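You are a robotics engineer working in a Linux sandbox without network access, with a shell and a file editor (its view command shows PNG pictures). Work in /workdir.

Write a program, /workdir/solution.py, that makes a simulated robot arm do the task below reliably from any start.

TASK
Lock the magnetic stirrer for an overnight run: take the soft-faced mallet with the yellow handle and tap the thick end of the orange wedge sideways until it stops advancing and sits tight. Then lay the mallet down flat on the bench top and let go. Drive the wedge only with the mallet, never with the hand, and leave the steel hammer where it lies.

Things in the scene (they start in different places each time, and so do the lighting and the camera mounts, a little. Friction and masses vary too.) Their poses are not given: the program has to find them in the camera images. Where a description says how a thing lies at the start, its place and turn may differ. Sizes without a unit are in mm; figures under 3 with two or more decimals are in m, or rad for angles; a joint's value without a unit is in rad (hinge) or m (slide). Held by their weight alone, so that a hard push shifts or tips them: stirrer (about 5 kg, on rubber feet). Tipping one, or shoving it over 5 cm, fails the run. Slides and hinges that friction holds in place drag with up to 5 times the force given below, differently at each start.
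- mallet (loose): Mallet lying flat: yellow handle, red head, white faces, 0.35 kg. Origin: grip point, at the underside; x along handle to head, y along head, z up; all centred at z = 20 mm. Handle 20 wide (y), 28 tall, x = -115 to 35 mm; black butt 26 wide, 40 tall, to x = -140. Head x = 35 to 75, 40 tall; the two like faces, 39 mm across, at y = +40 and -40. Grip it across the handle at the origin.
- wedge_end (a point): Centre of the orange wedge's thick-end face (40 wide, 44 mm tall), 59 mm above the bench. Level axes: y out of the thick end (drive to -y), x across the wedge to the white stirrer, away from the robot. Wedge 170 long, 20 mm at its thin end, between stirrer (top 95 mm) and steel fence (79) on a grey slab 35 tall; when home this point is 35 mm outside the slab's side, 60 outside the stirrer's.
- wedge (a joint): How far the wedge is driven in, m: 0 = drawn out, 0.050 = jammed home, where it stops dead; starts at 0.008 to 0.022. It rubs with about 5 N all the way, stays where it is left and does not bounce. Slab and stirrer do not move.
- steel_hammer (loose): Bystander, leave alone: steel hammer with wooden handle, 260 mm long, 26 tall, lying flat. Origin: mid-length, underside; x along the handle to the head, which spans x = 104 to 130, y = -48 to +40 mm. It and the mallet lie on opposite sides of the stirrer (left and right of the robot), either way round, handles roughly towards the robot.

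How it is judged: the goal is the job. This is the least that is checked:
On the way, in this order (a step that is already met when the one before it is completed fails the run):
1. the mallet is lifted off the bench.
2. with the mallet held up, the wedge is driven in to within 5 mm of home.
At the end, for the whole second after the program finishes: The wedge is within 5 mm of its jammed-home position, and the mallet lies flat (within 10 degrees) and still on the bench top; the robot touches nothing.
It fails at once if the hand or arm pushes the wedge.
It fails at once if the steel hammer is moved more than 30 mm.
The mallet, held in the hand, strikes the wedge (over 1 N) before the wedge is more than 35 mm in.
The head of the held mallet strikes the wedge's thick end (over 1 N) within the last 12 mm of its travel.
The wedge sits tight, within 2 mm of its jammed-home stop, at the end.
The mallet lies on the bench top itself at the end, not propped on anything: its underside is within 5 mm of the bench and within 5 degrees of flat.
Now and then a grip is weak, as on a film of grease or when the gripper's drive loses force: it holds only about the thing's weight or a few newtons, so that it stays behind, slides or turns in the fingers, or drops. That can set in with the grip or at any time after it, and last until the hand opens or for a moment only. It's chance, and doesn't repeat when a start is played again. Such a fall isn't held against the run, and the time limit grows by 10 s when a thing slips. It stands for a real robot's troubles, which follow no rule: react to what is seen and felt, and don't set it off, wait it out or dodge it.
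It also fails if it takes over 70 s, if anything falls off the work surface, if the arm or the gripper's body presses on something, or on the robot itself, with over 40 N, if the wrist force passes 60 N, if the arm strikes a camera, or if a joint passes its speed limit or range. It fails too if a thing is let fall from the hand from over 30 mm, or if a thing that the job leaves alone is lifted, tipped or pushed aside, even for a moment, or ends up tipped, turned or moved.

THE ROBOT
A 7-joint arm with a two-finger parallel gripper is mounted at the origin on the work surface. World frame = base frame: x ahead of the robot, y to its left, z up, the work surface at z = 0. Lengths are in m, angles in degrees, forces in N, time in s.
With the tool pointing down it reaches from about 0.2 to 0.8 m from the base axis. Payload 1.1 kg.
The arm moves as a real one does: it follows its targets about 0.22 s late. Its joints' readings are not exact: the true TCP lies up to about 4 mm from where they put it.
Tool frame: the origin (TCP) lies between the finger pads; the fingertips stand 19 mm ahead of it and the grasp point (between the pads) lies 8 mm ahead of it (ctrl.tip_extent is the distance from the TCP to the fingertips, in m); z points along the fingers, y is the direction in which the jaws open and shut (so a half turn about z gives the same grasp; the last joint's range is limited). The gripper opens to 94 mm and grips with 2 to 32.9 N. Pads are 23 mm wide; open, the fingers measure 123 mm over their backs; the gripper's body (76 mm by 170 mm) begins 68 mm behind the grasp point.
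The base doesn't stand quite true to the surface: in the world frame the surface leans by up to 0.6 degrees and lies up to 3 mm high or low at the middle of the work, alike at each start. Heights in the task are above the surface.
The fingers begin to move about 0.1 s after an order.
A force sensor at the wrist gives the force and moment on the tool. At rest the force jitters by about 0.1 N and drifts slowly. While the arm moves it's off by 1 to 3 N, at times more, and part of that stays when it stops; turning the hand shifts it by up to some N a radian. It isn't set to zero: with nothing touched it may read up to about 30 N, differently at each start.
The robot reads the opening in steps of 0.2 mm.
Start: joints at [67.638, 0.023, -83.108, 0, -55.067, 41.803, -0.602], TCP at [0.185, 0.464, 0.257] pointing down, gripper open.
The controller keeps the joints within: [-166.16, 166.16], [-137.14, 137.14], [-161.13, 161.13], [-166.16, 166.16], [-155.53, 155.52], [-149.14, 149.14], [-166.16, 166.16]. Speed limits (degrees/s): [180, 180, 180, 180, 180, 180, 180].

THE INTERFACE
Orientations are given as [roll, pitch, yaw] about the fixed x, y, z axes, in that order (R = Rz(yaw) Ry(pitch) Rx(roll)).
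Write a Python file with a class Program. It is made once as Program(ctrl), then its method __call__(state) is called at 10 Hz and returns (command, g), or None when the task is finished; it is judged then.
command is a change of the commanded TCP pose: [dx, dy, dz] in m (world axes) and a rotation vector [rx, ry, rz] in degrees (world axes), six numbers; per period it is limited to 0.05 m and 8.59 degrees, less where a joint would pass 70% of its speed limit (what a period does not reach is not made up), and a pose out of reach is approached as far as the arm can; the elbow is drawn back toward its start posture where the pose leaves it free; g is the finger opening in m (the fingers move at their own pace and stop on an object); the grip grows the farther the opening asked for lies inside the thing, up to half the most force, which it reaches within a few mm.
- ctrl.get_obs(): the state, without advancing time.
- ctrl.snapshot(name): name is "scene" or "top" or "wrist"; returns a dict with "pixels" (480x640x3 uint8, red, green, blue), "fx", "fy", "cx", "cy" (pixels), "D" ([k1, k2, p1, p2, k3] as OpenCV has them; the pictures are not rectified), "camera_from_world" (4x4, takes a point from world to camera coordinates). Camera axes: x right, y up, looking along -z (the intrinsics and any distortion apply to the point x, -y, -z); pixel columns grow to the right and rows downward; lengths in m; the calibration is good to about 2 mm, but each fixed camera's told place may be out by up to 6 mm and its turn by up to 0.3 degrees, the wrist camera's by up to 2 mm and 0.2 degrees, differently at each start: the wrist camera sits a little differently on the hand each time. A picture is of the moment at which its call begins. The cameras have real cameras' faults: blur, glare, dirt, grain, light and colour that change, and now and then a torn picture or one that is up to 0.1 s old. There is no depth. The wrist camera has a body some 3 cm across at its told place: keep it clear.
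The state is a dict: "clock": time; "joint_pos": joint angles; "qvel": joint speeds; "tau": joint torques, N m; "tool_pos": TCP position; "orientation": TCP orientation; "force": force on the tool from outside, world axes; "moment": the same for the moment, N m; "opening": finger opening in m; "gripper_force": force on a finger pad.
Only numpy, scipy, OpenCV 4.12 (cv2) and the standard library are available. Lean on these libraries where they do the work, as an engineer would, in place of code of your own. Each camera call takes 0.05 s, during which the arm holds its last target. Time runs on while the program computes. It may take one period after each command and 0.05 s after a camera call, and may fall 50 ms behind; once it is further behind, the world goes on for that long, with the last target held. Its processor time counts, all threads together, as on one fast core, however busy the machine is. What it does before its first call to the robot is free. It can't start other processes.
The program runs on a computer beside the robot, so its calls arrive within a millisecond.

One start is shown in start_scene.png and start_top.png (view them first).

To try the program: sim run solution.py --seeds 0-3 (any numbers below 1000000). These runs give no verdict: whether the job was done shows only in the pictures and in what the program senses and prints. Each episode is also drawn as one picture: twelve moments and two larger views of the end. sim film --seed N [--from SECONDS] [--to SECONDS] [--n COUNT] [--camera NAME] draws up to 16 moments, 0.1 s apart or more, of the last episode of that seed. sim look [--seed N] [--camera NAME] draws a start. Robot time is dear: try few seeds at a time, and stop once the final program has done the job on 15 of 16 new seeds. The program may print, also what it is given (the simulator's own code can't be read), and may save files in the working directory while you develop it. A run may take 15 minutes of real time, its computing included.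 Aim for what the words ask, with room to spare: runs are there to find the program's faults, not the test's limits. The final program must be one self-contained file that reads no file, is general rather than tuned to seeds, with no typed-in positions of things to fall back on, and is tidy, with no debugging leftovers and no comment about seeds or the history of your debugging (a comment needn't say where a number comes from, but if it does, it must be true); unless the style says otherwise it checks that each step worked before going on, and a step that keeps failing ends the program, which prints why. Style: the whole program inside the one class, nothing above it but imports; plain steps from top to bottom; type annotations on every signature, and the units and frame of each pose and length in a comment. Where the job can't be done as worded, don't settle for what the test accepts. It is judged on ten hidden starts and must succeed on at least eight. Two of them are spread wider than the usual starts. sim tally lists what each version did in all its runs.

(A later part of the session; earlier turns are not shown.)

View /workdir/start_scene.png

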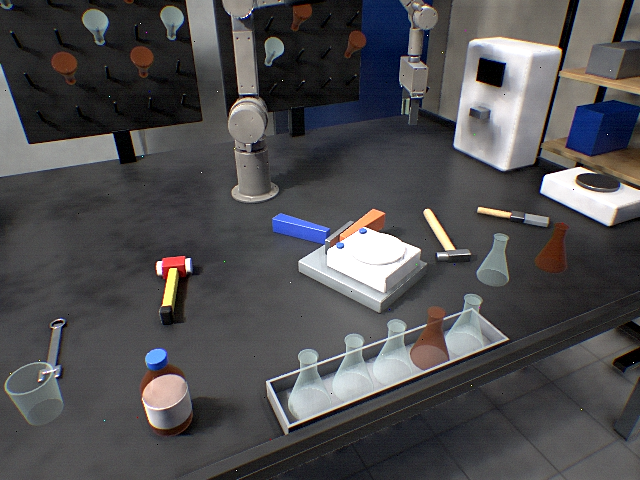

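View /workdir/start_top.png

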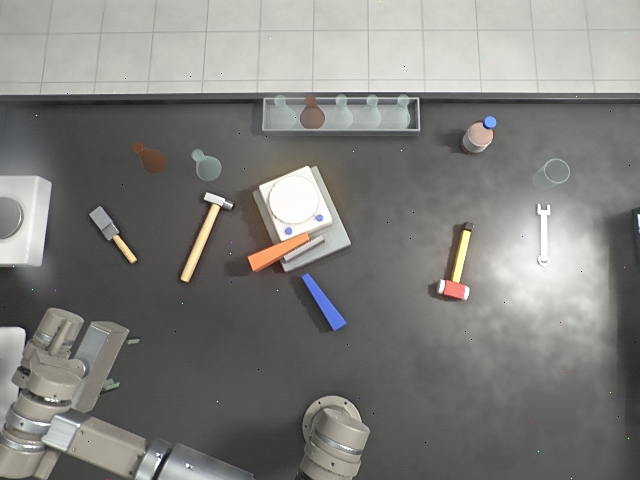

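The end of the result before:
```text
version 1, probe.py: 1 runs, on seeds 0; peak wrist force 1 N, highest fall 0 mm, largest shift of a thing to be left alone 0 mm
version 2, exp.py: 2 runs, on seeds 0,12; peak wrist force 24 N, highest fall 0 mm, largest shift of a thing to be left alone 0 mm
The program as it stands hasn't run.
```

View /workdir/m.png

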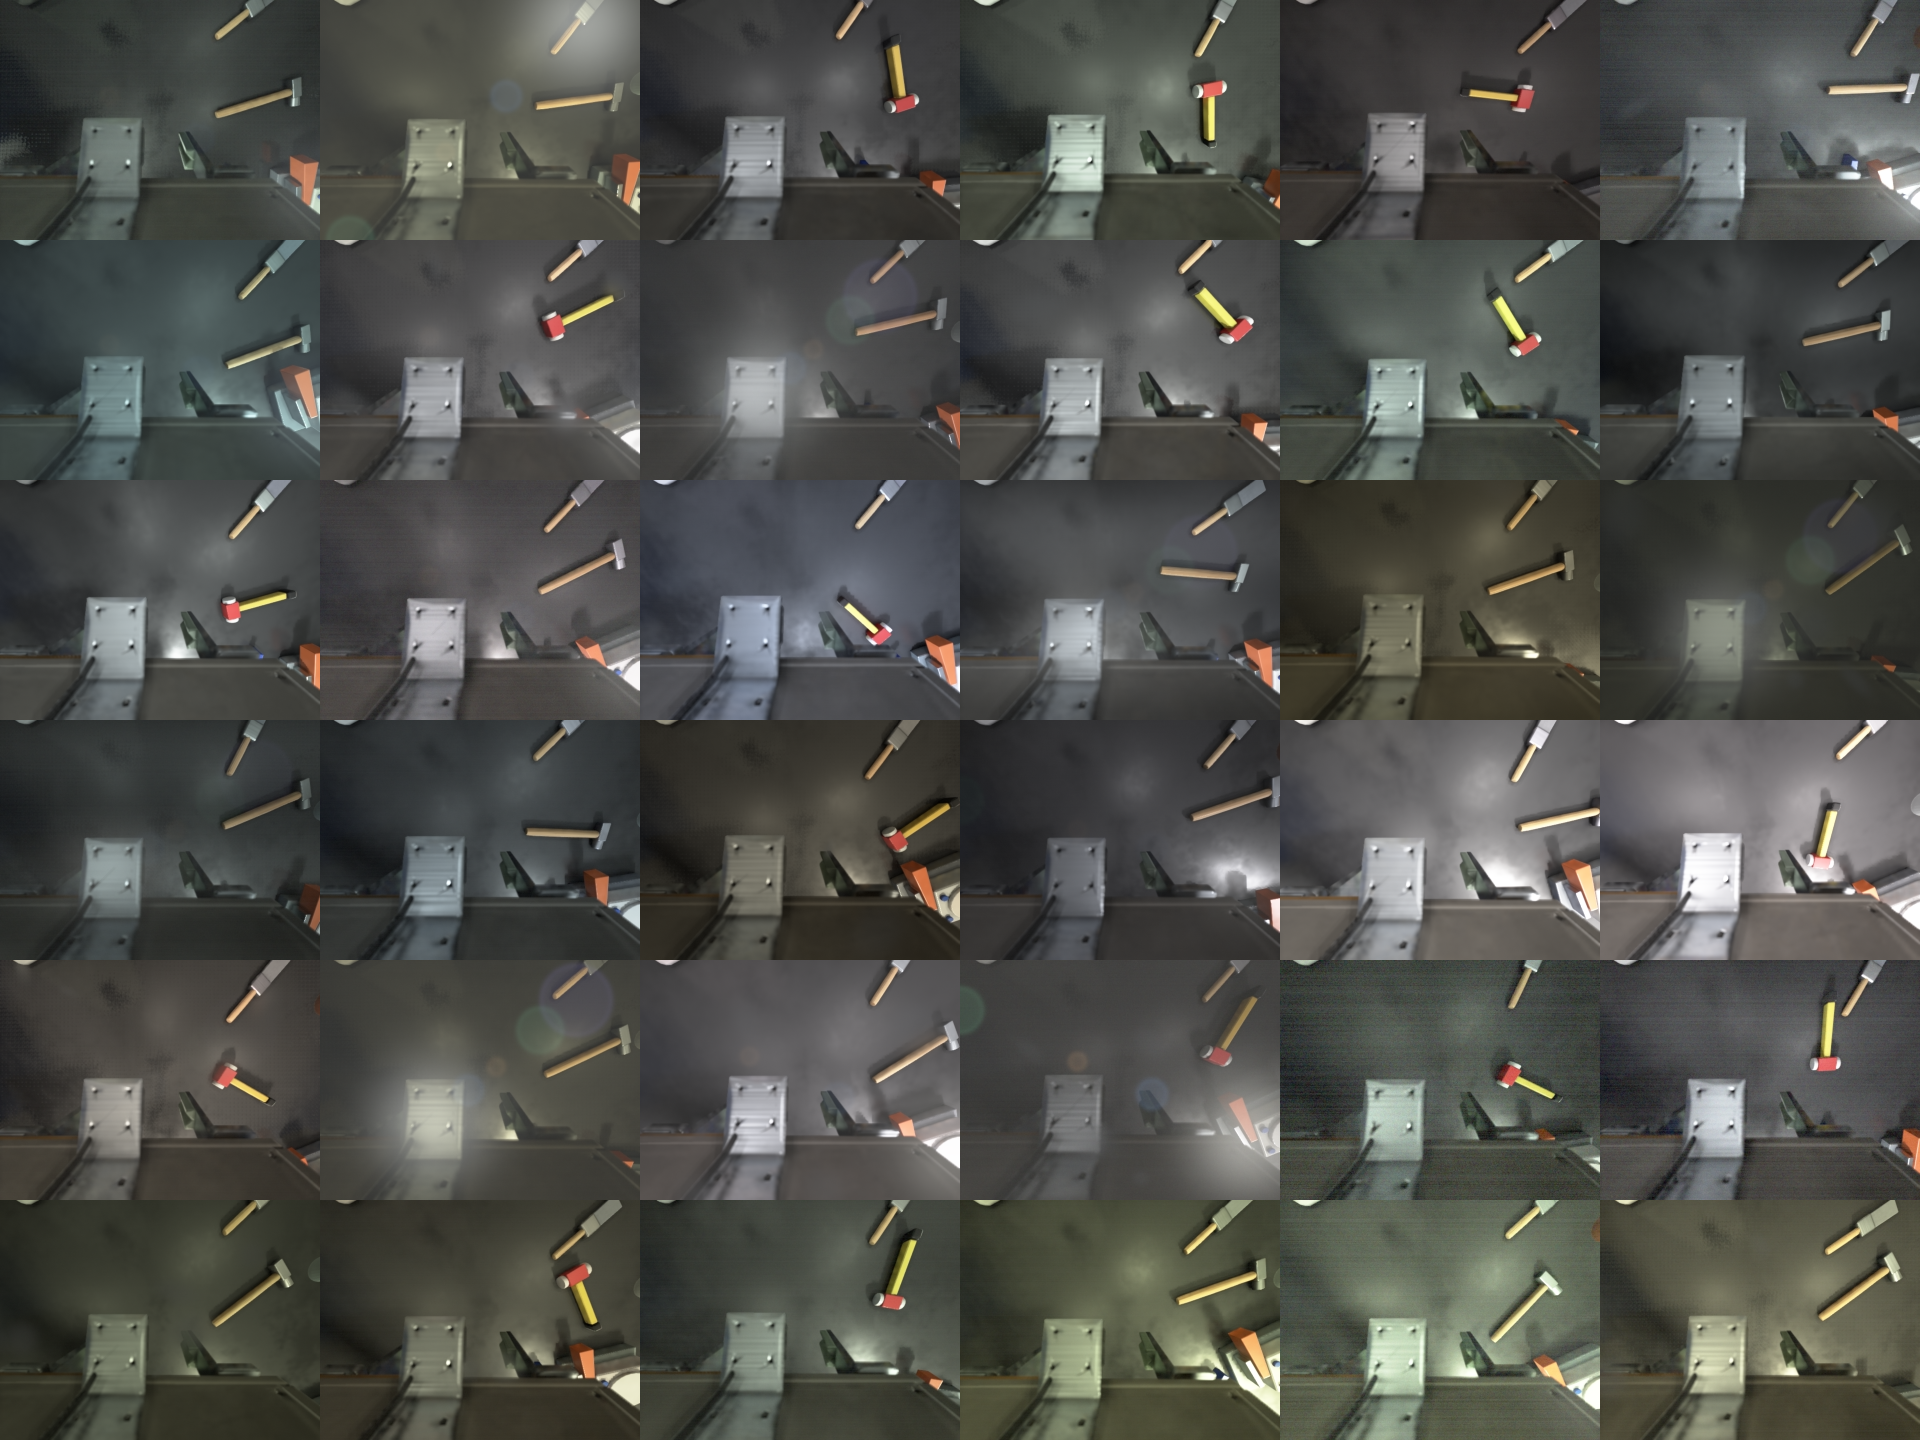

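```bash
cd /workdir; cat > solution.py <<'E'
from collections.abc import Generator
from itertools import product
from typing import Any

import cv2
import numpy as np
from scipy.ndimage import distance_transform_edt, gaussian_filter1d, map_coordinates
from scipy.optimize import least_squares
from scipy.spatial.transform import Rotation


class Program:
    """Taps the orange wedge home with the mallet, then lays the mallet down.

    Lengths are in m, angles in degrees, forces in N, times in s.
    A pose is [x, y, z, heading, tilt, roll] with R = Rz(heading) Ry(tilt) Rx(roll),
    in the world frame unless a comment says otherwise.
    Mallet frame: as in the task. Wedge frame: the task's wedge_end axes, with the origin
    on the bench under wedge_end. Hand frame: origin at the TCP, z up the fingers,
    x towards the wrist camera, so that a held mallet's axes are the hand's.
    """

    Order = tuple[np.ndarray, float]  # pose change (m, degrees, world axes), opening (m)
    View = dict[str, Any]  # a snapshot with the images derived from it

    # Coloured convex parts, each in its thing's frame (m):
    # (outline in x and y, bottom z, top z, the two of R, G, B whose difference marks it).
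    HANDLE = ([[-0.115, -0.01], [0.035, -0.01], [0.035, 0.01], [-0.115, 0.01]], 0.006, 0.034, (1, 2))
    HEAD = ([[0.035, -0.028], [0.075, -0.028], [0.075, 0.028], [0.035, 0.028]], 0.0, 0.04, (0, 1))
    WEDGE = ([[0.02, 0.0], [-0.02, 0.0], [0.0, -0.17], [0.02, -0.17]], 0.037, 0.081, (0, 2))
    PARTS = {"mallet": (HANDLE, HEAD), "wedge": (WEDGE,)}
    # Rough (R - G, G - B) of the same parts, and the headings worth trying (degrees).
    PAINT = {"mallet": ((0.08, 0.45), (0.45, 0.0)), "wedge": ((0.25, 0.3),)}
    HEADINGS = {"mallet": range(-180, 180, 8), "wedge": range(-65, 66, 5)}

    CELL = 0.004  # m, side of a cell of the bench map
    MAP_X = np.arange(0.05, 0.85, CELL)  # m, world frame
    MAP_Y = np.arange(-0.7, 0.7, CELL)  # m, world frame

    CARRY_Z = 0.19  # m, world height of the TCP that keeps a held mallet above everything
    GRIP_Z = 0.028  # m, TCP above the mallet's underside: pads centred on the handle
    OPEN = 0.055  # m, finger opening that clears the handle but not its neighbours
    WRIST_RANGE = 160.0  # degrees of the last joint that are used, either way
    STRIKE_TILT = 8.0  # degrees, head down, so that the handle passes over low clutter
    SWING = 0.022  # m, from the mallet's face to the wedge before a tap
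    BITE = 0.006  # m, wedge travel wanted from one tap
    HOME_GAP = 0.035  # m, from the slab's side to the wedge's end when it is home

    def __init__(self, ctrl: Any) -> None:
        cv2.setNumThreads(1)
        self.ctrl = ctrl
        self.state = ctrl.get_obs()
        self.target = self.hand_pose()  # commanded hand pose, world frame
        self.opening = self.OPEN  # m, commanded
        self.wedge = np.zeros(6)  # wedge pose, world frame, once located
        self.slab = np.zeros(6)  # pose of the wedge frame slid to the slab's side, world frame
        self.head = np.zeros(6)  # mallet pose as gripped, hand frame
        self.camera_from_hand = np.eye(4)  # wrist camera, measured at each grasp
        self.give = 0.002  # m of a tap's depth that only bends the arm and the grip
        self.tight = False
        self.steps = self.run()

    def __call__(self, state: dict[str, Any]) -> Order | None:
        self.state = state
        try:
            return next(self.steps, None)
        except RuntimeError as reason:
            print(f"Stopped: {reason}")
            return None

    # ------------------------------------------------------------------ the job

    def run(self) -> Generator[Order, None, None]:
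        """Find both things, then pick up, tap and lay down until the job is done."""
        overview = self.look("top", frames=4)
        self.wedge = yield from self.locate("wedge", self.search(overview, "wedge")[1])
        self.slab = self.slab_side(self.look("wrist"), self.shifted(self.wedge, y=-0.07), 0.013)
        mallet = yield from self.locate("mallet", self.search(overview, "mallet")[1])
        room = self.room_map(overview, mallet)
        rest = None  # mallet pose, world frame, at which it was seen lying clear

        for _ in range(6):
            backwards = not self.within_wrist_range(mallet)
            if rest is None and not backwards and self.lies_flat(mallet):
                rest = mallet

            held = yield from self.pick_up(mallet, backwards)
            if held and not backwards and not self.tight:
                self.tight = yield from self.drive_wedge()

            mallet = None
            if self.pinching():
                back_to_rest = self.tight and rest is not None and not backwards
                spot = rest if back_to_rest else self.free_spot(room, backwards)
                mallet = yield from self.lay_down(spot, backwards)
            if mallet is None:
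                print("The mallet is out of the hand; looking for it.")
                yield from self.let_go()

            mallet = yield from self.locate("mallet", mallet)
            if self.tight and self.lies_flat(mallet):
                print("Done: the wedge is tight and the mallet lies flat on the bench.")
                return
        raise RuntimeError("the mallet could not be held and laid down in six tries")

    def locate(self, thing: str, guess: np.ndarray | None) -> Generator[Order, None, np.ndarray]:
        """World pose of a thing, measured from close by; searches the bench if the guess fails."""
        for bearing in (None, 0.0, 50.0, -50.0):  # degrees, world frame, of the lookout posts
            if bearing is not None:
                if self.tight and self.state["clock"] > 60.0:
                    break
                yield from self.travel(self.shifted(np.array([0, 0, 0.3, bearing, 0, 0]), x=0.3))
                views = [self.look(camera) for camera in ("wrist", "top", "scene")]
                score, guess = max((self.search(v, thing) for v in views), key=lambda s: s[0])
                if score < 0.6:
                    continue
            if guess is not None:
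                pose = yield from self.inspect(thing, guess)
                if pose is not None:
                    return pose
        raise RuntimeError(f"the {thing} could not be found")

    def inspect(self, thing: str, guess: np.ndarray) -> Generator[Order, None, np.ndarray | None]:
        """World pose of a thing from two wrist pictures near a guess; None if it is not there."""
        # Viewpoints of the TCP (m): forward and left of the thing, and height above it.
        if thing == "wedge":
            stations, slack = ((-0.09, -0.04, 0.2), (-0.075, 0.03, 0.16)), [1, 1, 0.005, 90, 0, 0]
        else:
            stations, slack = ((-0.1, 0.0, 0.19), (-0.02, 0.0, 0.12)), [1, 1, 0.05, 90, 10, 3]
        pose, views = guess, []
        for x, y, z in stations:
            station = self.hand_over(pose, not self.within_wrist_range(pose))
            station = self.shifted(station * [1, 1, 1, 1, 0, 0], x, y, z - self.GRIP_Z)
            station[:2] *= min(1.0, 0.76 / np.hypot(*station[:2]))
            yield from (self.move(station) if views else self.travel(station))
            views.append(self.look("wrist", frames=2))
            support, fitted = self.fit(views, self.PARTS[thing], pose, slack)
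            if support < 0.8:
                for lift in (0.0, 0.04, 0.09) if thing == "mallet" else (0.0,):  # m, off the bench
                    start = self.search(views[0], thing, lift)[1]
                    other = self.fit(views, self.PARTS[thing], start, slack)
                    support, fitted = max((support, fitted), other, key=lambda f: f[0])
            if support < 0.4:
                return None
            pose = fitted
        print(f"{thing} at {pose.round(3)}, {support:.0%} of its outline seen")
        return pose if support > 0.6 else None

    def pick_up(self, mallet: np.ndarray, backwards: bool) -> Generator[Order, None, bool]:
        """Grip the handle at the origin of the mallet (world pose) and lift; True if it holds."""
        grip = self.hand_over(mallet, backwards)
        yield from self.move(self.shifted(grip, z=0.06), settle=2)
        yield from self.move(grip, speed=0.12)
        self.opening = 0.0
        yield from self.wait(6)
        if not self.pinching():
            return False

        view = self.look("wrist")
        self.camera_from_hand = view["camera_from_world"] @ self.matrix(self.hand_pose())
        self.head = np.array([0, 0, -self.GRIP_Z, 0, 0, 0])
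        if not backwards:
            self.head = self.head_in_hand(view)[1]
        yield from self.move(grip + [0, 0, 0.025, 0, 0, 0], speed=0.08, settle=4)
        return self.pinching() if backwards else self.grip_is_good(self.look("wrist"))

    def drive_wedge(self) -> Generator[Order, None, bool]:
        """Tap until the wedge stops advancing; False if the mallet needs a fresh grip."""
        yield from self.travel(self.strike_pose(-self.SWING) + [0, 0, 0.09, 0, 0, 0], settle=1)
        if not self.grip_is_good(self.look("wrist")):
            return False
        yield from self.move(self.strike_pose(-self.SWING), speed=0.2)

        view = self.look("wrist")
        left = self.travel_left(view)  # m, from home
        first_slab, stalls = self.slab, 0
        for tap in range(1, 31):
            if not self.grip_is_good(view):
                return False
            depth = self.give + np.clip(left + 0.001, 0.002, self.BITE)  # m, past first touch
            force = yield from self.tap(depth)
            view = self.look("wrist")
            before, left = left, self.travel_left(view)
            advance = before - left
            print(f"tap {tap}: {force:.0f} N, {advance * 1e3:.1f} mm in, {left * 1e3:.1f} mm left")

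            near_home = left < 0.003
            if not near_home:
                self.give = np.clip((self.give + depth - advance) / 2, -0.003, 0.012)
            stalls = stalls + 1 if near_home and advance < 0.0004 and force > 5.0 else 0
            if stalls == 2:
                return self.grip_is_good(view)
            if near_home and force <= 5.0:
                self.give += 0.001
            if np.linalg.norm(self.slab[:2] - first_slab[:2]) > 0.015:
                break
        raise RuntimeError(f"the wedge will not go home, {left * 1e3:.0f} mm are left")

    def tap(self, depth: float) -> Generator[Order, None, float]:
        """Swing to a depth (m) past the wedge's end and back; returns the peak force felt (N)."""
        outward = self.matrix(self.wedge)[:3, 1]
        unloaded, peak = self.state["force"], 0.0
        back = self.BITE / 2 - self.SWING
        for reach in (-self.SWING / 2, depth, depth, depth, depth, -self.SWING / 2, *[back] * 5):
            yield self.order(self.strike_pose(reach))
            peak = max(peak, (self.state["force"] - unloaded) @ outward)
            if peak > 35.0 or not self.pinching():
                yield from self.move(self.strike_pose(-self.SWING))
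                break
        return peak

    def lay_down(self, spot: np.ndarray, backwards: bool) -> Generator[Order, None, np.ndarray | None]:
        """Lower the mallet onto a spot (world pose) by feel and let go; None if it is lost."""
        down = self.hand_over(spot * [1, 1, 1, 1, 0, 0], backwards)
        yield from self.travel(down + [0, 0, 0.07, 0, 0, 0], settle=3)
        if not self.pinching():
            return None
        unloaded = self.state["force"][2]
        while self.state["force"][2] - unloaded < 9.0 and self.target[2] > down[2] - 0.015:
            step = np.clip((self.target[2] - down[2]) / 4, 0.0015, 0.008)  # m
            yield self.order(self.target - [0, 0, step, 0, 0, 0])
        yield self.order(np.r_[self.target[:2], self.state["tool_pos"][2], self.target[3:]])
        yield from self.wait(2)
        yield from self.let_go()
        return spot

    def let_go(self) -> Generator[Order, None, None]:
        """Open the fingers and draw them straight up."""
        self.opening = self.OPEN
        yield from self.wait(5)
        if self.state["opening"] < self.OPEN - 0.01:
            raise RuntimeError("the fingers do not open")
        yield from self.move(self.target + [0, 0, 0.05, 0, 0, 0], speed=0.15, settle=0)

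    # ------------------------------------------------------------------ checks

    def pinching(self) -> bool:
        """Whether the fingers are shut on something about as thick as the handle."""
        return self.opening == 0.0 and 0.012 < self.state["opening"] < 0.045

    def grip_is_good(self, view: View) -> bool:
        """Whether the grip is firm and the head is still where it was gripped."""
        for retry in range(3):
            support, head = self.head_in_hand(self.look("wrist") if retry else view)
            moved = np.linalg.norm(head[:3] - self.head[:3])  # m
            if support > 0.5 and moved < 0.007 and self.state["gripper_force"] > 10.0:
                return True
        print(f"Poor grip: {self.state['gripper_force']:.0f} N on the pads, "
              f"head {moved * 1e3:.0f} mm out of place and {support:.0%} seen.")
        return False

    def lies_flat(self, mallet: np.ndarray) -> bool:
        """Whether a mallet pose (world frame) is on the bench, within what the camera can tell."""
        return mallet[2] < 0.012 and abs(mallet[4]) < 4.0

    def within_wrist_range(self, pose: np.ndarray) -> bool:
        """Whether the hand can take on the heading of a world pose at that place."""
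        return abs(self.wrist_angle(pose)) < self.WRIST_RANGE

    # ------------------------------------------------------------------ where to go

    def hand_over(self, mallet: np.ndarray, backwards: bool) -> np.ndarray:
        """World hand pose that holds a mallet pose; backwards puts the camera over the butt."""
        position = self.shifted(mallet, z=self.GRIP_Z)[:3]
        tilt = np.clip(mallet[4], -30.0, 30.0)
        return np.r_[position, mallet[3] + 180 * backwards, -tilt if backwards else tilt, 0.0]

    def strike_pose(self, depth: float) -> np.ndarray:
        """World hand pose that centres the mallet's face a depth (m) inside the wedge's end."""
        face = self.shifted(self.head, 0.055, -0.04, 0.02)[:3]  # m, hand frame
        pose = self.shifted(self.wedge, y=-depth, z=0.061) + [0, 0, 0, 0, self.STRIKE_TILT, 0]
        return self.shifted(pose, *-face)

    def free_spot(self, room: np.ndarray, backwards: bool) -> np.ndarray:
        """The nearest world pose with room for the mallet that is easy to grip again."""
        x, y, wrist = np.array(list(product(
            np.arange(0.2, 0.56, 0.02), np.arange(-0.5, 0.51, 0.02), range(-135, 136, 15)))).T
        heading = np.degrees(np.arctan2(y, x)) - wrist
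        # Points (m, mallet frame) that cover the mallet and the open fingers.
        cover = np.array([-0.13, -0.09, -0.05, -0.03j, 0.03j, 0.06, 0.06 - 0.03j, 0.06 + 0.03j])
        points = (x + 1j * y)[:, None] + np.exp(1j * np.radians(heading))[:, None] * cover
        cells = [(points.real - self.MAP_X[0]) / self.CELL, (points.imag - self.MAP_Y[0]) / self.CELL]
        clearance = map_coordinates(room, cells, order=1).min(axis=1)  # m
        hand_wrist = (wrist + 180 * backwards + 180) % 360 - 180
        usable = (abs(hand_wrist) < self.WRIST_RANGE - 15) & (np.hypot(x, y) > 0.3)
        cost = (np.hypot(x - self.target[0], y - self.target[1])
                + 0.001 * abs(hand_wrist - self.wrist_angle(self.target))
                + 30 * np.maximum(0.05 - clearance, 0) + 10 * ~usable)
        best = cost.argmin()
        return np.array([x[best], y[best], self.wedge[2], heading[best], 0, 0])

    # ------------------------------------------------------------------ motion

    def travel(self, goal: np.ndarray, settle: int = 5) -> Generator[Order, None, None]:
        """Go to a world hand pose at carrying height; stops short if a held mallet is lost."""
        carrying = self.pinching()
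        path = [goal]
        if np.linalg.norm(goal[:2] - self.target[:2]) > 0.02 or abs(
                self.wrist_angle(goal) - self.wrist_angle(self.target)) > 10:
            path = [np.r_[p[:2], max(p[2], self.CARRY_Z), p[3:]] for p in (self.target, goal)] + path
        for pose in path:
            for order in self.move(pose, settle=0):
                yield order
                if carrying and not self.pinching():
                    return
        yield from self.wait(settle)

    def move(self, goal: np.ndarray, speed: float = 0.35, settle: int = 5) -> Generator[Order, None, None]:
        """Go straight to a world hand pose (peak speed in m/s), then rest some periods."""
        start, goal = self.target, goal.copy()
        start[3], goal[3] = (self.bearing(p) - self.wrist_angle(p) for p in (start, goal))
        turn = max(*abs(goal - start)[3:], abs(self.wrist_angle(goal) - self.wrist_angle(start)))
        duration = 1.5 * max(np.linalg.norm((goal - start)[:3]) / speed, turn / 80.0)
        for t in np.linspace(0, 1, 1 + int(np.ceil(duration * 10 - 1e-6)))[1:]:
            yield self.order(start + (goal - start) * t * t * (3 - 2 * t))
        yield from self.wait(settle)

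    def wait(self, periods: int) -> Generator[Order, None, None]:
        """Hold the commanded pose."""
        for _ in range(periods):
            yield self.order(self.target)

    def order(self, pose: np.ndarray) -> Order:
        """The command that takes the target to a world hand pose."""
        if np.linalg.norm(self.target[:3] - self.state["tool_pos"]) > 0.15:
            raise RuntimeError("the arm does not follow its target")
        turn = self.matrix(pose)[:3, :3] @ self.matrix(self.target)[:3, :3].T
        change = np.r_[pose[:3] - self.target[:3], Rotation.from_matrix(turn).as_rotvec(degrees=True)]
        self.target = pose.copy()
        return change, self.opening

    # ------------------------------------------------------------------ vision

    def look(self, camera: str, frames: int = 1) -> View:
        """A denoised picture: "rgb" from 0 to 1, and "clear" where the hand is not in the way."""
        views = [self.ctrl.snapshot(camera) for _ in range(frames)]
        rgb = np.mean([cv2.medianBlur(v["pixels"], 3) for v in views], axis=0, dtype=np.float32)
        clear = np.ones(rgb.shape[:2], np.uint8)
        if camera == "wrist":
            clear[226:, 150:400] = clear[320:] = 0
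        return {**views[-1], "rgb": cv2.GaussianBlur(rgb / 255, (0, 0), 0.8), "clear": clear}

    def search(self, view: View, thing: str, lift: float = 0.0) -> tuple[float, np.ndarray]:
        """Best match (up to 1) and rough world pose of a thing lying a height (m) off the bench."""
        parts = self.PARTS[thing]
        rgb = self.bench_map(view, view["rgb"], lift + parts[0][2] - 0.006)
        colour = rgb[..., :2] - rgb[..., 1:]
        colour += np.random.default_rng(0).normal(0, 0.015, colour.shape)  # blank areas must not match
        best = (-1.0, np.zeros(6))
        for heading in self.HEADINGS[thing]:
            turn = self.matrix(np.array([0, 0, 0, heading, 0, 0]))[:2, :2]
            outlines = [np.array(part[0]) @ turn.T / self.CELL for part in parts]  # cells
            low = np.floor(np.vstack(outlines).min(axis=0)) - 5
            size = np.ceil(np.vstack(outlines).max(axis=0)) + 6 - low
            template = np.zeros((*size.astype(int), 2), np.float32)
            for outline, paint in zip(outlines, self.PAINT[thing]):
                corners = np.round((outline - low)[:, ::-1] * 16).astype(np.int32)
                cv2.fillConvexPoly(template, corners, paint, shift=4)
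            match = cv2.matchTemplate(colour, cv2.GaussianBlur(template, (0, 0), 1), cv2.TM_CCOEFF_NORMED)
            _, score, _, (column, row) = cv2.minMaxLoc(match)
            if score > best[0]:
                x, y = (np.array([row, column]) - low) * self.CELL + [self.MAP_X[0], self.MAP_Y[0]]
                best = (score, np.array([x, y, lift, heading, 0, 0]))
        return best

    def fit(self, views: list[View], parts: tuple, start: np.ndarray, slack: list[float],
            radii: tuple[int, ...] = (16, 10, 5, 3)) -> tuple[float, np.ndarray]:
        """Pull the parts' outlines onto colour edges, searched within radii (pixels) in turn.

        The start pose, in the frame the views are calibrated in, is trusted to within slack
        (m, degrees; 0 holds that entry). Returns the share of the outline found and the pose.
        """
        slack = np.array(slack, float)
        free, unit = slack > 0, np.array([0.001, 0.001, 0.001, 1, 1, 1])
        pose = start.astype(float)

        def misfit(values: np.ndarray) -> np.ndarray:
            """Distances (pixels) from outline to edges, followed by the pull towards the start."""
            pose[free] = values * unit[free]
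            gaps = [((self.project(view, points, pose) - edges) * normals).sum(axis=1)[found]
                    for view, (points, edges, normals, found) in zip(views, matches)]
            return np.concatenate([*gaps, (pose - start)[free] / slack[free]])

        for radius in radii:
            matches = [self.find_edges(view, parts, pose, radius) for view in views]
            if sum(found.sum() for *_, found in matches) < 10:
                return 0.0, start
            solution = least_squares(misfit, pose[free] / unit[free], loss="soft_l1",
                                     f_scale=0.5, max_nfev=12)
            gaps = misfit(solution.x)[:-free.sum()]
        return (abs(gaps) < 1.5).sum() / sum(len(found) for *_, found in matches), pose

    def find_edges(self, view: View, parts: tuple, pose: np.ndarray, radius: int) -> tuple[np.ndarray, ...]:
        """Visible outline points (m, the thing's frame), the pixels across the outline where
        the part's colour ends, the outward normals in the picture, and which were found."""
        solids = [np.array([[*xy, z] for xy in part[0] for z in part[1:3]]) for part in parts]
        shapes = [self.project(view, solid, pose).astype(np.float32) for solid in solids]
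        offsets = np.arange(-radius - 1, radius + 1.1, 0.5)  # pixels
        results = []
        for part, solid, shape in zip(parts, solids, shapes):
            ring = cv2.convexHull(shape, returnPoints=False).ravel()
            points, normals = [np.empty((0, 3))], [np.empty((0, 2))]
            for a, b in zip(ring, np.roll(ring, -1)):
                side = shape[b] - shape[a]
                length = np.linalg.norm(side)
                if length > 10:
                    shares = np.linspace(4 / length, 1 - 4 / length, min(int(length / 4), 20))
                    points.append(solid[a] + shares[:, None] * (solid[b] - solid[a]))
                    normals.append(np.tile([side[1] / length, -side[0] / length], (len(shares), 1)))
            points, normals = np.vstack(points), np.vstack(normals)
            pixels = self.project(view, points, pose)
            visible = map_coordinates(view["clear"], pixels.T[::-1], order=0) > 0
            for other in (cv2.convexHull(s) for s in shapes if s is not shape):
                visible &= [cv2.pointPolygonTest(other, tuple(p), True) < -3 for p in pixels]
            points, normals, pixels = points[visible], normals[visible], pixels[visible]

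            scans = (pixels[:, None] + offsets[:, None] * normals[:, None]).transpose(2, 0, 1)[::-1]
            more, less = (map_coordinates(view["rgb"][..., c], scans, order=1, mode="nearest")
                          for c in part[3])
            drop = -2 * gaussian_filter1d((more - less) / (more + less + 0.3), 2, order=1, mode="nearest")
            peak = drop.argmax(axis=1)
            weight = np.maximum(drop - 0.6 * drop.max(axis=1, keepdims=True), 1e-9)
            weight *= abs(offsets - offsets[peak, None]) <= 3
            shift = weight @ offsets / weight.sum(axis=1)
            results.append((points, pixels + shift[:, None] * normals, normals, drop.max(axis=1) > 0.008))
        return tuple(np.concatenate(column) for column in zip(*results))

    def head_in_hand(self, view: View) -> tuple[float, np.ndarray]:
        """Share of the held head's outline found, and the mallet pose (hand frame) it implies."""
        view = {**view, "camera_from_world": self.camera_from_hand}
        return self.fit([view], (self.HEAD,), self.head, [0.05, 0.05, 0.05, 0, 0, 0], (12, 5, 3))

    def travel_left(self, view: View) -> float:
        """Follow the wedge and the slab in a wrist picture; returns the wedge's way to home (m)."""
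        # In the wedge's own frame only y changes.
        local = {**view, "camera_from_world": view["camera_from_world"] @ self.matrix(self.wedge)}
        support, moved = self.fit([local], self.PARTS["wedge"], np.zeros(6),
                                  [0.003, 0.05, 0, 0, 0, 0], (16, 6, 3))
        if support > 0.3:
            self.wedge = self.shifted(self.wedge, y=moved[1])
        self.slab = self.slab_side(view, self.slab, 0.005)
        return (self.wedge - self.slab)[:3] @ self.matrix(self.wedge)[:3, 1] - self.HOME_GAP

    def slab_side(self, view: View, guess: np.ndarray, reach: float) -> np.ndarray:
        """Slide a world pose along its y, up to reach (m), until y = 0 is the slab's side."""
        shifts = np.arange(-reach - 0.003, reach + 0.003, 0.0001)  # m
        grey = np.log(view["rgb"].mean(axis=2) + 0.1)
        score = np.zeros(len(shifts))
        # (y, z) in m, frame of the guess: the slab's foot and rim, and the stirrer's foot.
        for y, z in ((0.0, 0.0), (0.0, 0.035), (-0.025, 0.035)):
            line = np.stack(np.meshgrid(np.linspace(0.03, 0.065, 25), y + shifts, [z], indexing="ij"), -1)
            pixels = self.project(view, line[:, :, 0], guess).transpose(2, 0, 1)[::-1]
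            profile = map_coordinates(grey, pixels, order=1, mode="nearest").mean(axis=0)
            score += np.sqrt(abs(gaussian_filter1d(profile, 5, order=1, mode="nearest")))
        return self.shifted(guess, y=shifts[30:-30][gaussian_filter1d(score, 4)[30:-30].argmax()])

    def room_map(self, overview: View, mallet: np.ndarray) -> np.ndarray:
        """Distance (m) from each bench cell to anything but the mallet (world pose), or to glare."""
        rgb = self.bench_map(overview, overview["rgb"], 0.015)
        bench = cv2.medianBlur((rgb * 255).astype(np.uint8), 21) / 255
        taken = (abs(cv2.GaussianBlur(rgb, (0, 0), 0.7) - bench).max(axis=2) > 0.1) | (bench.min(axis=2) > 0.93)
        cells = np.stack(np.meshgrid(self.MAP_X, self.MAP_Y, indexing="ij"), -1)  # m, world frame
        x, y = ((cells - mallet[:2]) @ self.matrix(mallet)[:2, :2]).transpose(2, 0, 1)  # m, mallet frame
        taken &= ~((abs(x + 0.03) < 0.125) & (abs(y) < np.where(x > 0.015, 0.06, 0.035)))
        x, y = ((cells - self.slab[:2]) @ self.matrix(self.slab)[:2, :2]).transpose(2, 0, 1)  # m, slab frame
        taken |= (abs(x - 0.08) < 0.16) & (abs(y + 0.095) < 0.125)  # the slab, and room for the hand
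        distance = np.linalg.norm(cells, axis=2)
        taken |= (distance < 0.13) | (distance > 0.68)  # the robot's base; glassware is hard to see
        return distance_transform_edt(~taken) * self.CELL

    def bench_map(self, view: View, image: np.ndarray, height: float) -> np.ndarray:
        """An image resampled on the bench map's cells at a world height (m)."""
        cells = np.stack(np.meshgrid(self.MAP_X, self.MAP_Y, [height], indexing="ij"), -1)[:, :, 0]
        pixels = self.project(view, cells, np.zeros(6)).astype(np.float32)
        return cv2.remap(image, pixels, None, cv2.INTER_LINEAR)

    # ------------------------------------------------------------------ geometry

    def project(self, view: View, points: np.ndarray, pose: np.ndarray) -> np.ndarray:
        """Pixels (column, row) of points given in the frame of a pose (m)."""
        transform = view["camera_from_world"] @ self.matrix(pose)
        seen = (points @ transform[:3, :3].T + transform[:3, 3]) * [1, -1, -1]
        seen[..., 2] = np.maximum(seen[..., 2], 0.01)
        if not np.any(view["D"]):
            return seen[..., :2] / seen[..., 2:] * [view["fx"], view["fy"]] + [view["cx"], view["cy"]]
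        lens = np.array([[view["fx"], 0, view["cx"]], [0, view["fy"], view["cy"]], [0, 0, 1]])
        pixels = cv2.projectPoints(seen.reshape(-1, 3), np.zeros(3), np.zeros(3), lens, view["D"])[0]
        return pixels.reshape(*points.shape[:-1], 2)

    def hand_pose(self) -> np.ndarray:
        """The hand's measured world pose."""
        tool = Rotation.from_euler("xyz", self.state["orientation"], degrees=True)
        hand = tool * Rotation.from_euler("y", 180, degrees=True)
        return np.r_[self.state["tool_pos"], hand.as_euler("ZYX", degrees=True)]

    def wrist_angle(self, pose: np.ndarray) -> float:
        """The last joint's angle (degrees) with the hand at a world pose."""
        return (self.bearing(pose) - pose[3] + 180) % 360 - 180

    def shifted(self, pose: np.ndarray, x: float = 0.0, y: float = 0.0, z: float = 0.0) -> np.ndarray:
        """A pose moved along its own axes (m)."""
        return np.r_[(self.matrix(pose) @ [x, y, z, 1])[:3], pose[3:]]

    @staticmethod
    def bearing(pose: np.ndarray) -> float:
        """Direction (degrees) of a world pose as seen from the robot's base."""
        return np.degrees(np.arctan2(pose[1], pose[0]))

    @staticmethod
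    def matrix(pose: np.ndarray) -> np.ndarray:
        """The 4x4 transform (m) from a pose's own frame to the frame it is given in."""
        transform = np.eye(4)
        transform[:3, :3] = Rotation.from_euler("ZYX", pose[3:], degrees=True).as_matrix()
        transform[:3, 3] = pose[:3]
        return transform
E
cat > t2.py <<'E'
import pickle,time,numpy as np,cv2
from solution import Program
np.set_printoptions(precision=4,suppress=True,linewidth=200)
class C:
    def get_obs(s): return s.v['st']
    def snapshot(s,n): return s.v
for k in (0,1):
    m,w,V=pickle.load(open(f'd/e{k}.pk','rb')); c=C(); c.v=V[0]; P=Program(c)
    def L(i,n='wrist'): c.v=V[i]; P.state=V[i]['st']; return P.look(n)
    t=time.process_time(); ov=L(0,'top'); sw=P.search(ov,'wedge'); sm=P.search(ov,'mallet'); print(sw,sm,time.process_time()-t)
    print(P.search(L(1),'wedge'),P.search(L(3),'mallet'))
    for ii in ([1],[2],[8],[1,2]):
        t=time.process_time(); f=P.fit([L(i) for i in ii],P.PARTS['wedge'],sw[1],[1,1,.005,90,0,0]); print('w',ii,f,time.process_time()-t)
    P.wedge=f[1]; P.slab=P.slab_side(L(2),P.shifted(P.wedge,y=-.07),.013); print('slab',P.slab, P.slab_side(L(1),P.shifted(P.wedge,y=-.07),.013))
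    for ii in ([3],[4],[3,4]):
        t=time.process_time(); f=P.fit([L(i) for i in ii],P.PARTS['mallet'],sm[1],[1,1,.05,90,10,3]); print('m',ii,f,time.process_time()-t)
    room=P.room_map(ov,f[1]); cv2.imwrite(f'm{k}.png',np.clip(room[::-1,::-1]*3000,0,255))
    v=L(6); P.camera_from_hand=v['camera_from_world']@P.matrix(P.hand_pose()); P.head=np.array([0,0,-.028,0,0,0]); 
    for i in (6,7,8,9,12,13,14,15,16,17):
        t=time.process_time(); v=L(i); print(i,P.head_in_hand(v), P.travel_left(v) if i>7 else '',P.wedge[1],P.slab[1],time.process_time()-t)
E
python3 t2.py
```

```text
(0.8990724086761475, array([0.534, 0.064, 0.   , 0.   , 0.   , 0.   ])) (0.9213154911994934, array([ 0.562,  0.372,  0.   , 36.   ,  0.   ,  0.   ])) 0.48890073199999984
(0.9329617023468018, array([0.526, 0.064, 0.   , 0.   , 0.   , 0.   ])) (0.8851205110549927, array([ 0.554,  0.368,  0.   , 28.   ,  0.   ,  0.   ]))
w [1] (np.float64(0.5272727272727272), array([ 0.5282,  0.0633,  0.0135, -1.403 ,  0.    ,  0.    ])) 0.01830932299999999
w [2] (np.float64(0.8275862068965517), array([ 0.5279,  0.0643,  0.0258, -1.6874,  0.    ,  0.    ])) 0.016604933999999627
w [8] (np.float64(0.6060606060606061), array([ 0.5285,  0.0633,  0.0057, -1.172 ,  0.    ,  0.    ])) 0.01703718299999979
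w [1, 2] (np.float64(0.7321428571428571), array([ 0.528 ,  0.062 ,  0.0239, -1.6507,  0.    ,  0.    ])) 0.02942459899999994
slab [ 0.5262  0.0013  0.0239 -1.6507  0.      0.    ] [ 0.5261 -0.0016  0.0239 -1.6507  0.      0.    ]
m [3] (np.float64(0.828125), array([ 0.5547,  0.3664,  0.0024, 30.6645,  2.7314, -3.6967])) 0.022775932000000054
m [4] (np.float64(0.9473684210526315), array([ 0.5554,  0.3683, -0.0023, 31.2073, -1.5475,  0.0894])) 0.02070828200000019
m [3, 4] (np.float64(0.8613861386138614), array([ 0.5545,  0.3666,  0.0028, 30.6942,  2.2491, -2.4218])) 0.03326081699999994
6 (np.float64(0.42), array([ 0.    , -0.0004, -0.026 ,  0.    ,  0.    ,  0.    ]))  0.062034876286979596 0.001260108313729644 0.013710284000000073
7 (np.float64(0.42), array([-0.    , -0.0005, -0.0263,  0.    ,  0.    ,  0.    ]))  0.062034876286979596 0.001260108313729644 0.011394056000000319
8 (np.float64(0.4), array([ 0.    ,  0.0023, -0.0326,  0.    ,  0.    ,  0.    ])) 0.02843662679554458 0.06686949588027584 0.003459195312761647 0.028840579000000144
9 (np.float64(0.4), array([ 0.    , -0.0005, -0.0259,  0.    ,  0.    ,  0.    ])) 0.025767964641602886 0.06860011522036621 0.007857369310825701 0.027504648999999937
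12 (np.float64(0.42), array([-0.    , -0.0005, -0.0259,  0.    ,  0.    ,  0.    ])) 0.026356577400824192 0.06678947970608937 0.005458365311881597 0.027986029000000023
13 (np.float64(0.42), array([ 0.    , -0.0001, -0.0255,  0.    ,  0.    ,  0.    ])) 0.021229032866749965 0.05976485160608866 0.0035591538127175038 0.025054659999999895
14 (np.float64(0.42), array([ 0.    , -0.0001, -0.0256,  0.    ,  0.    ,  0.    ])) 0.01728516609446302 0.05652233103993936 0.0042588633124094714 0.028340728999999953
15 (np.float64(0.8333333333333334), array([-0.0089,  0.0022, -0.0251,  0.    ,  0.    ,  0.    ])) 0.03957594109003246 0.0742057643561022 -0.0003392276855666851 0.027418289999999956
16 (np.float64(0.8333333333333334), array([-0.0089,  0.0022, -0.0249,  0.    ,  0.    ,  0.    ])) 0.04344559616303749 0.07557485102164929 -0.002838190184466792 0.026375530000000147
17 (np.float64(0.44), array([ 0.    , -0.    , -0.0257,  0.    ,  0.    ,  0.    ])) 0.05092454503307768 0.08035181662580579 -0.005537069683278904 0.02313291200000034
(0.8629487156867981, array([ 0.51 ,  0.128,  0.   , -5.   ,  0.   ,  0.   ])) (0.8970107436180115, array([  0.442,  -0.408,   0.   , -20.   ,   0.   ,   0.   ])) 0.4690777589999997
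(0.8493838906288147, array([ 0.51,  0.12,  0.  , -5.  ,  0.  ,  0.  ])) (0.9404557943344116, array([  0.442,  -0.412,   0.   , -20.   ,   0.   ,   0.   ]))
w [1] (np.float64(0.6909090909090909), array([ 0.5124,  0.122 ,  0.0095, -6.4149,  0.    ,  0.    ])) 0.014549895000000035
w [2] (np.float64(0.6785714285714286), array([ 0.5132,  0.121 ,  0.005 , -6.1629,  0.    ,  0.    ])) 0.015094643999999935
w [8] (np.float64(0.7213114754098361), array([ 0.5129,  0.121 ,  0.0049, -6.1688,  0.    ,  0.    ])) 0.015432263999999751
w [1, 2] (np.float64(0.6486486486486487), array([ 0.5131,  0.1219,  0.0067, -6.2778,  0.    ,  0.    ])) 0.022816441000000243
slab [ 0.505   0.0478  0.0067 -6.2778  0.      0.    ] [ 0.5051  0.0489  0.0067 -6.2778  0.      0.    ]
m [3] (np.float64(1.0), array([  0.4403,  -0.4129,   0.0047, -17.7339,   4.1916,  -4.9496])) 0.020541512000000317
m [4] (np.float64(0.8723404255319149), array([  0.4389,  -0.4151,   0.0161, -16.8753,   0.7045,  -1.8155])) 0.02637122000000014
m [3, 4] (np.float64(0.8547008547008547), array([  0.4393,  -0.4124,   0.0093, -17.4736,   1.416 ,  -1.8121])) 0.0363887759999999
6 (np.float64(1.0), array([-0.0003, -0.0002, -0.0219,  0.    ,  0.    ,  0.    ]))  0.12185327109230591 0.04780001150781759 0.01025012599999986
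7 (np.float64(1.0), array([ 0.0005, -0.0003, -0.0267,  0.    ,  0.    ,  0.    ]))  0.12185327109230591 0.04780001150781759 0.010120335999999952
8 (np.float64(1.0), array([ 0.0006, -0.0005, -0.0261,  0.    ,  0.    ,  0.    ])) 0.03950089262231564 0.12175475801356218 0.04770061115938199 0.022859001000000045
9 (np.float64(1.0), array([ 0.0007, -0.0005, -0.0261,  0.    ,  0.    ,  0.    ])) 0.03958296192743378 0.12163753449193711 0.047501810462510834 0.022555901000000045
12 (np.float64(1.0), array([ 0.0007, -0.0005, -0.0261,  0.    ,  0.    ,  0.    ])) 0.0395685176891411 0.12152377652030971 0.047402410114075234 0.023026321000000127
13 (np.float64(1.0), array([ 0.0007, -0.0005, -0.0261,  0.    ,  0.    ,  0.    ])) 0.03265590808424139 0.1147520188354853 0.04750181046251074 0.023066411000000286
14 (np.float64(1.0), array([ 0.0008, -0.0001, -0.0262,  0.    ,  0.    ,  0.    ])) 0.02183642932049565 0.10399741924541114 0.047501810462510695 0.024281891000000222
15 (np.float64(1.0), array([ 0.0007, -0.    , -0.0263,  0.    ,  0.    ,  0.    ])) 0.00012909534410934786 0.08232085328837802 0.047402410114075096 0.028665359000000112
16 (np.float64(0.7307692307692307), array([ 0.0011,  0.0041, -0.0262,  0.    ,  0.    ,  0.    ])) -0.002285232216686646 0.08002040362900668 0.047501810462510605 0.024500359999999777
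17 (np.float64(1.0), array([ 0.0023, -0.0003, -0.0269,  0.    ,  0.    ,  0.    ])) 0.0030814299400131404 0.08535488451212528 0.047501810462510556 0.024682921000000135
[ WARN:0@1.546] global loadsave.cpp:1063 imwrite_ Unsupported depth image for selected encoder is fallbacked to CV_8U.
```

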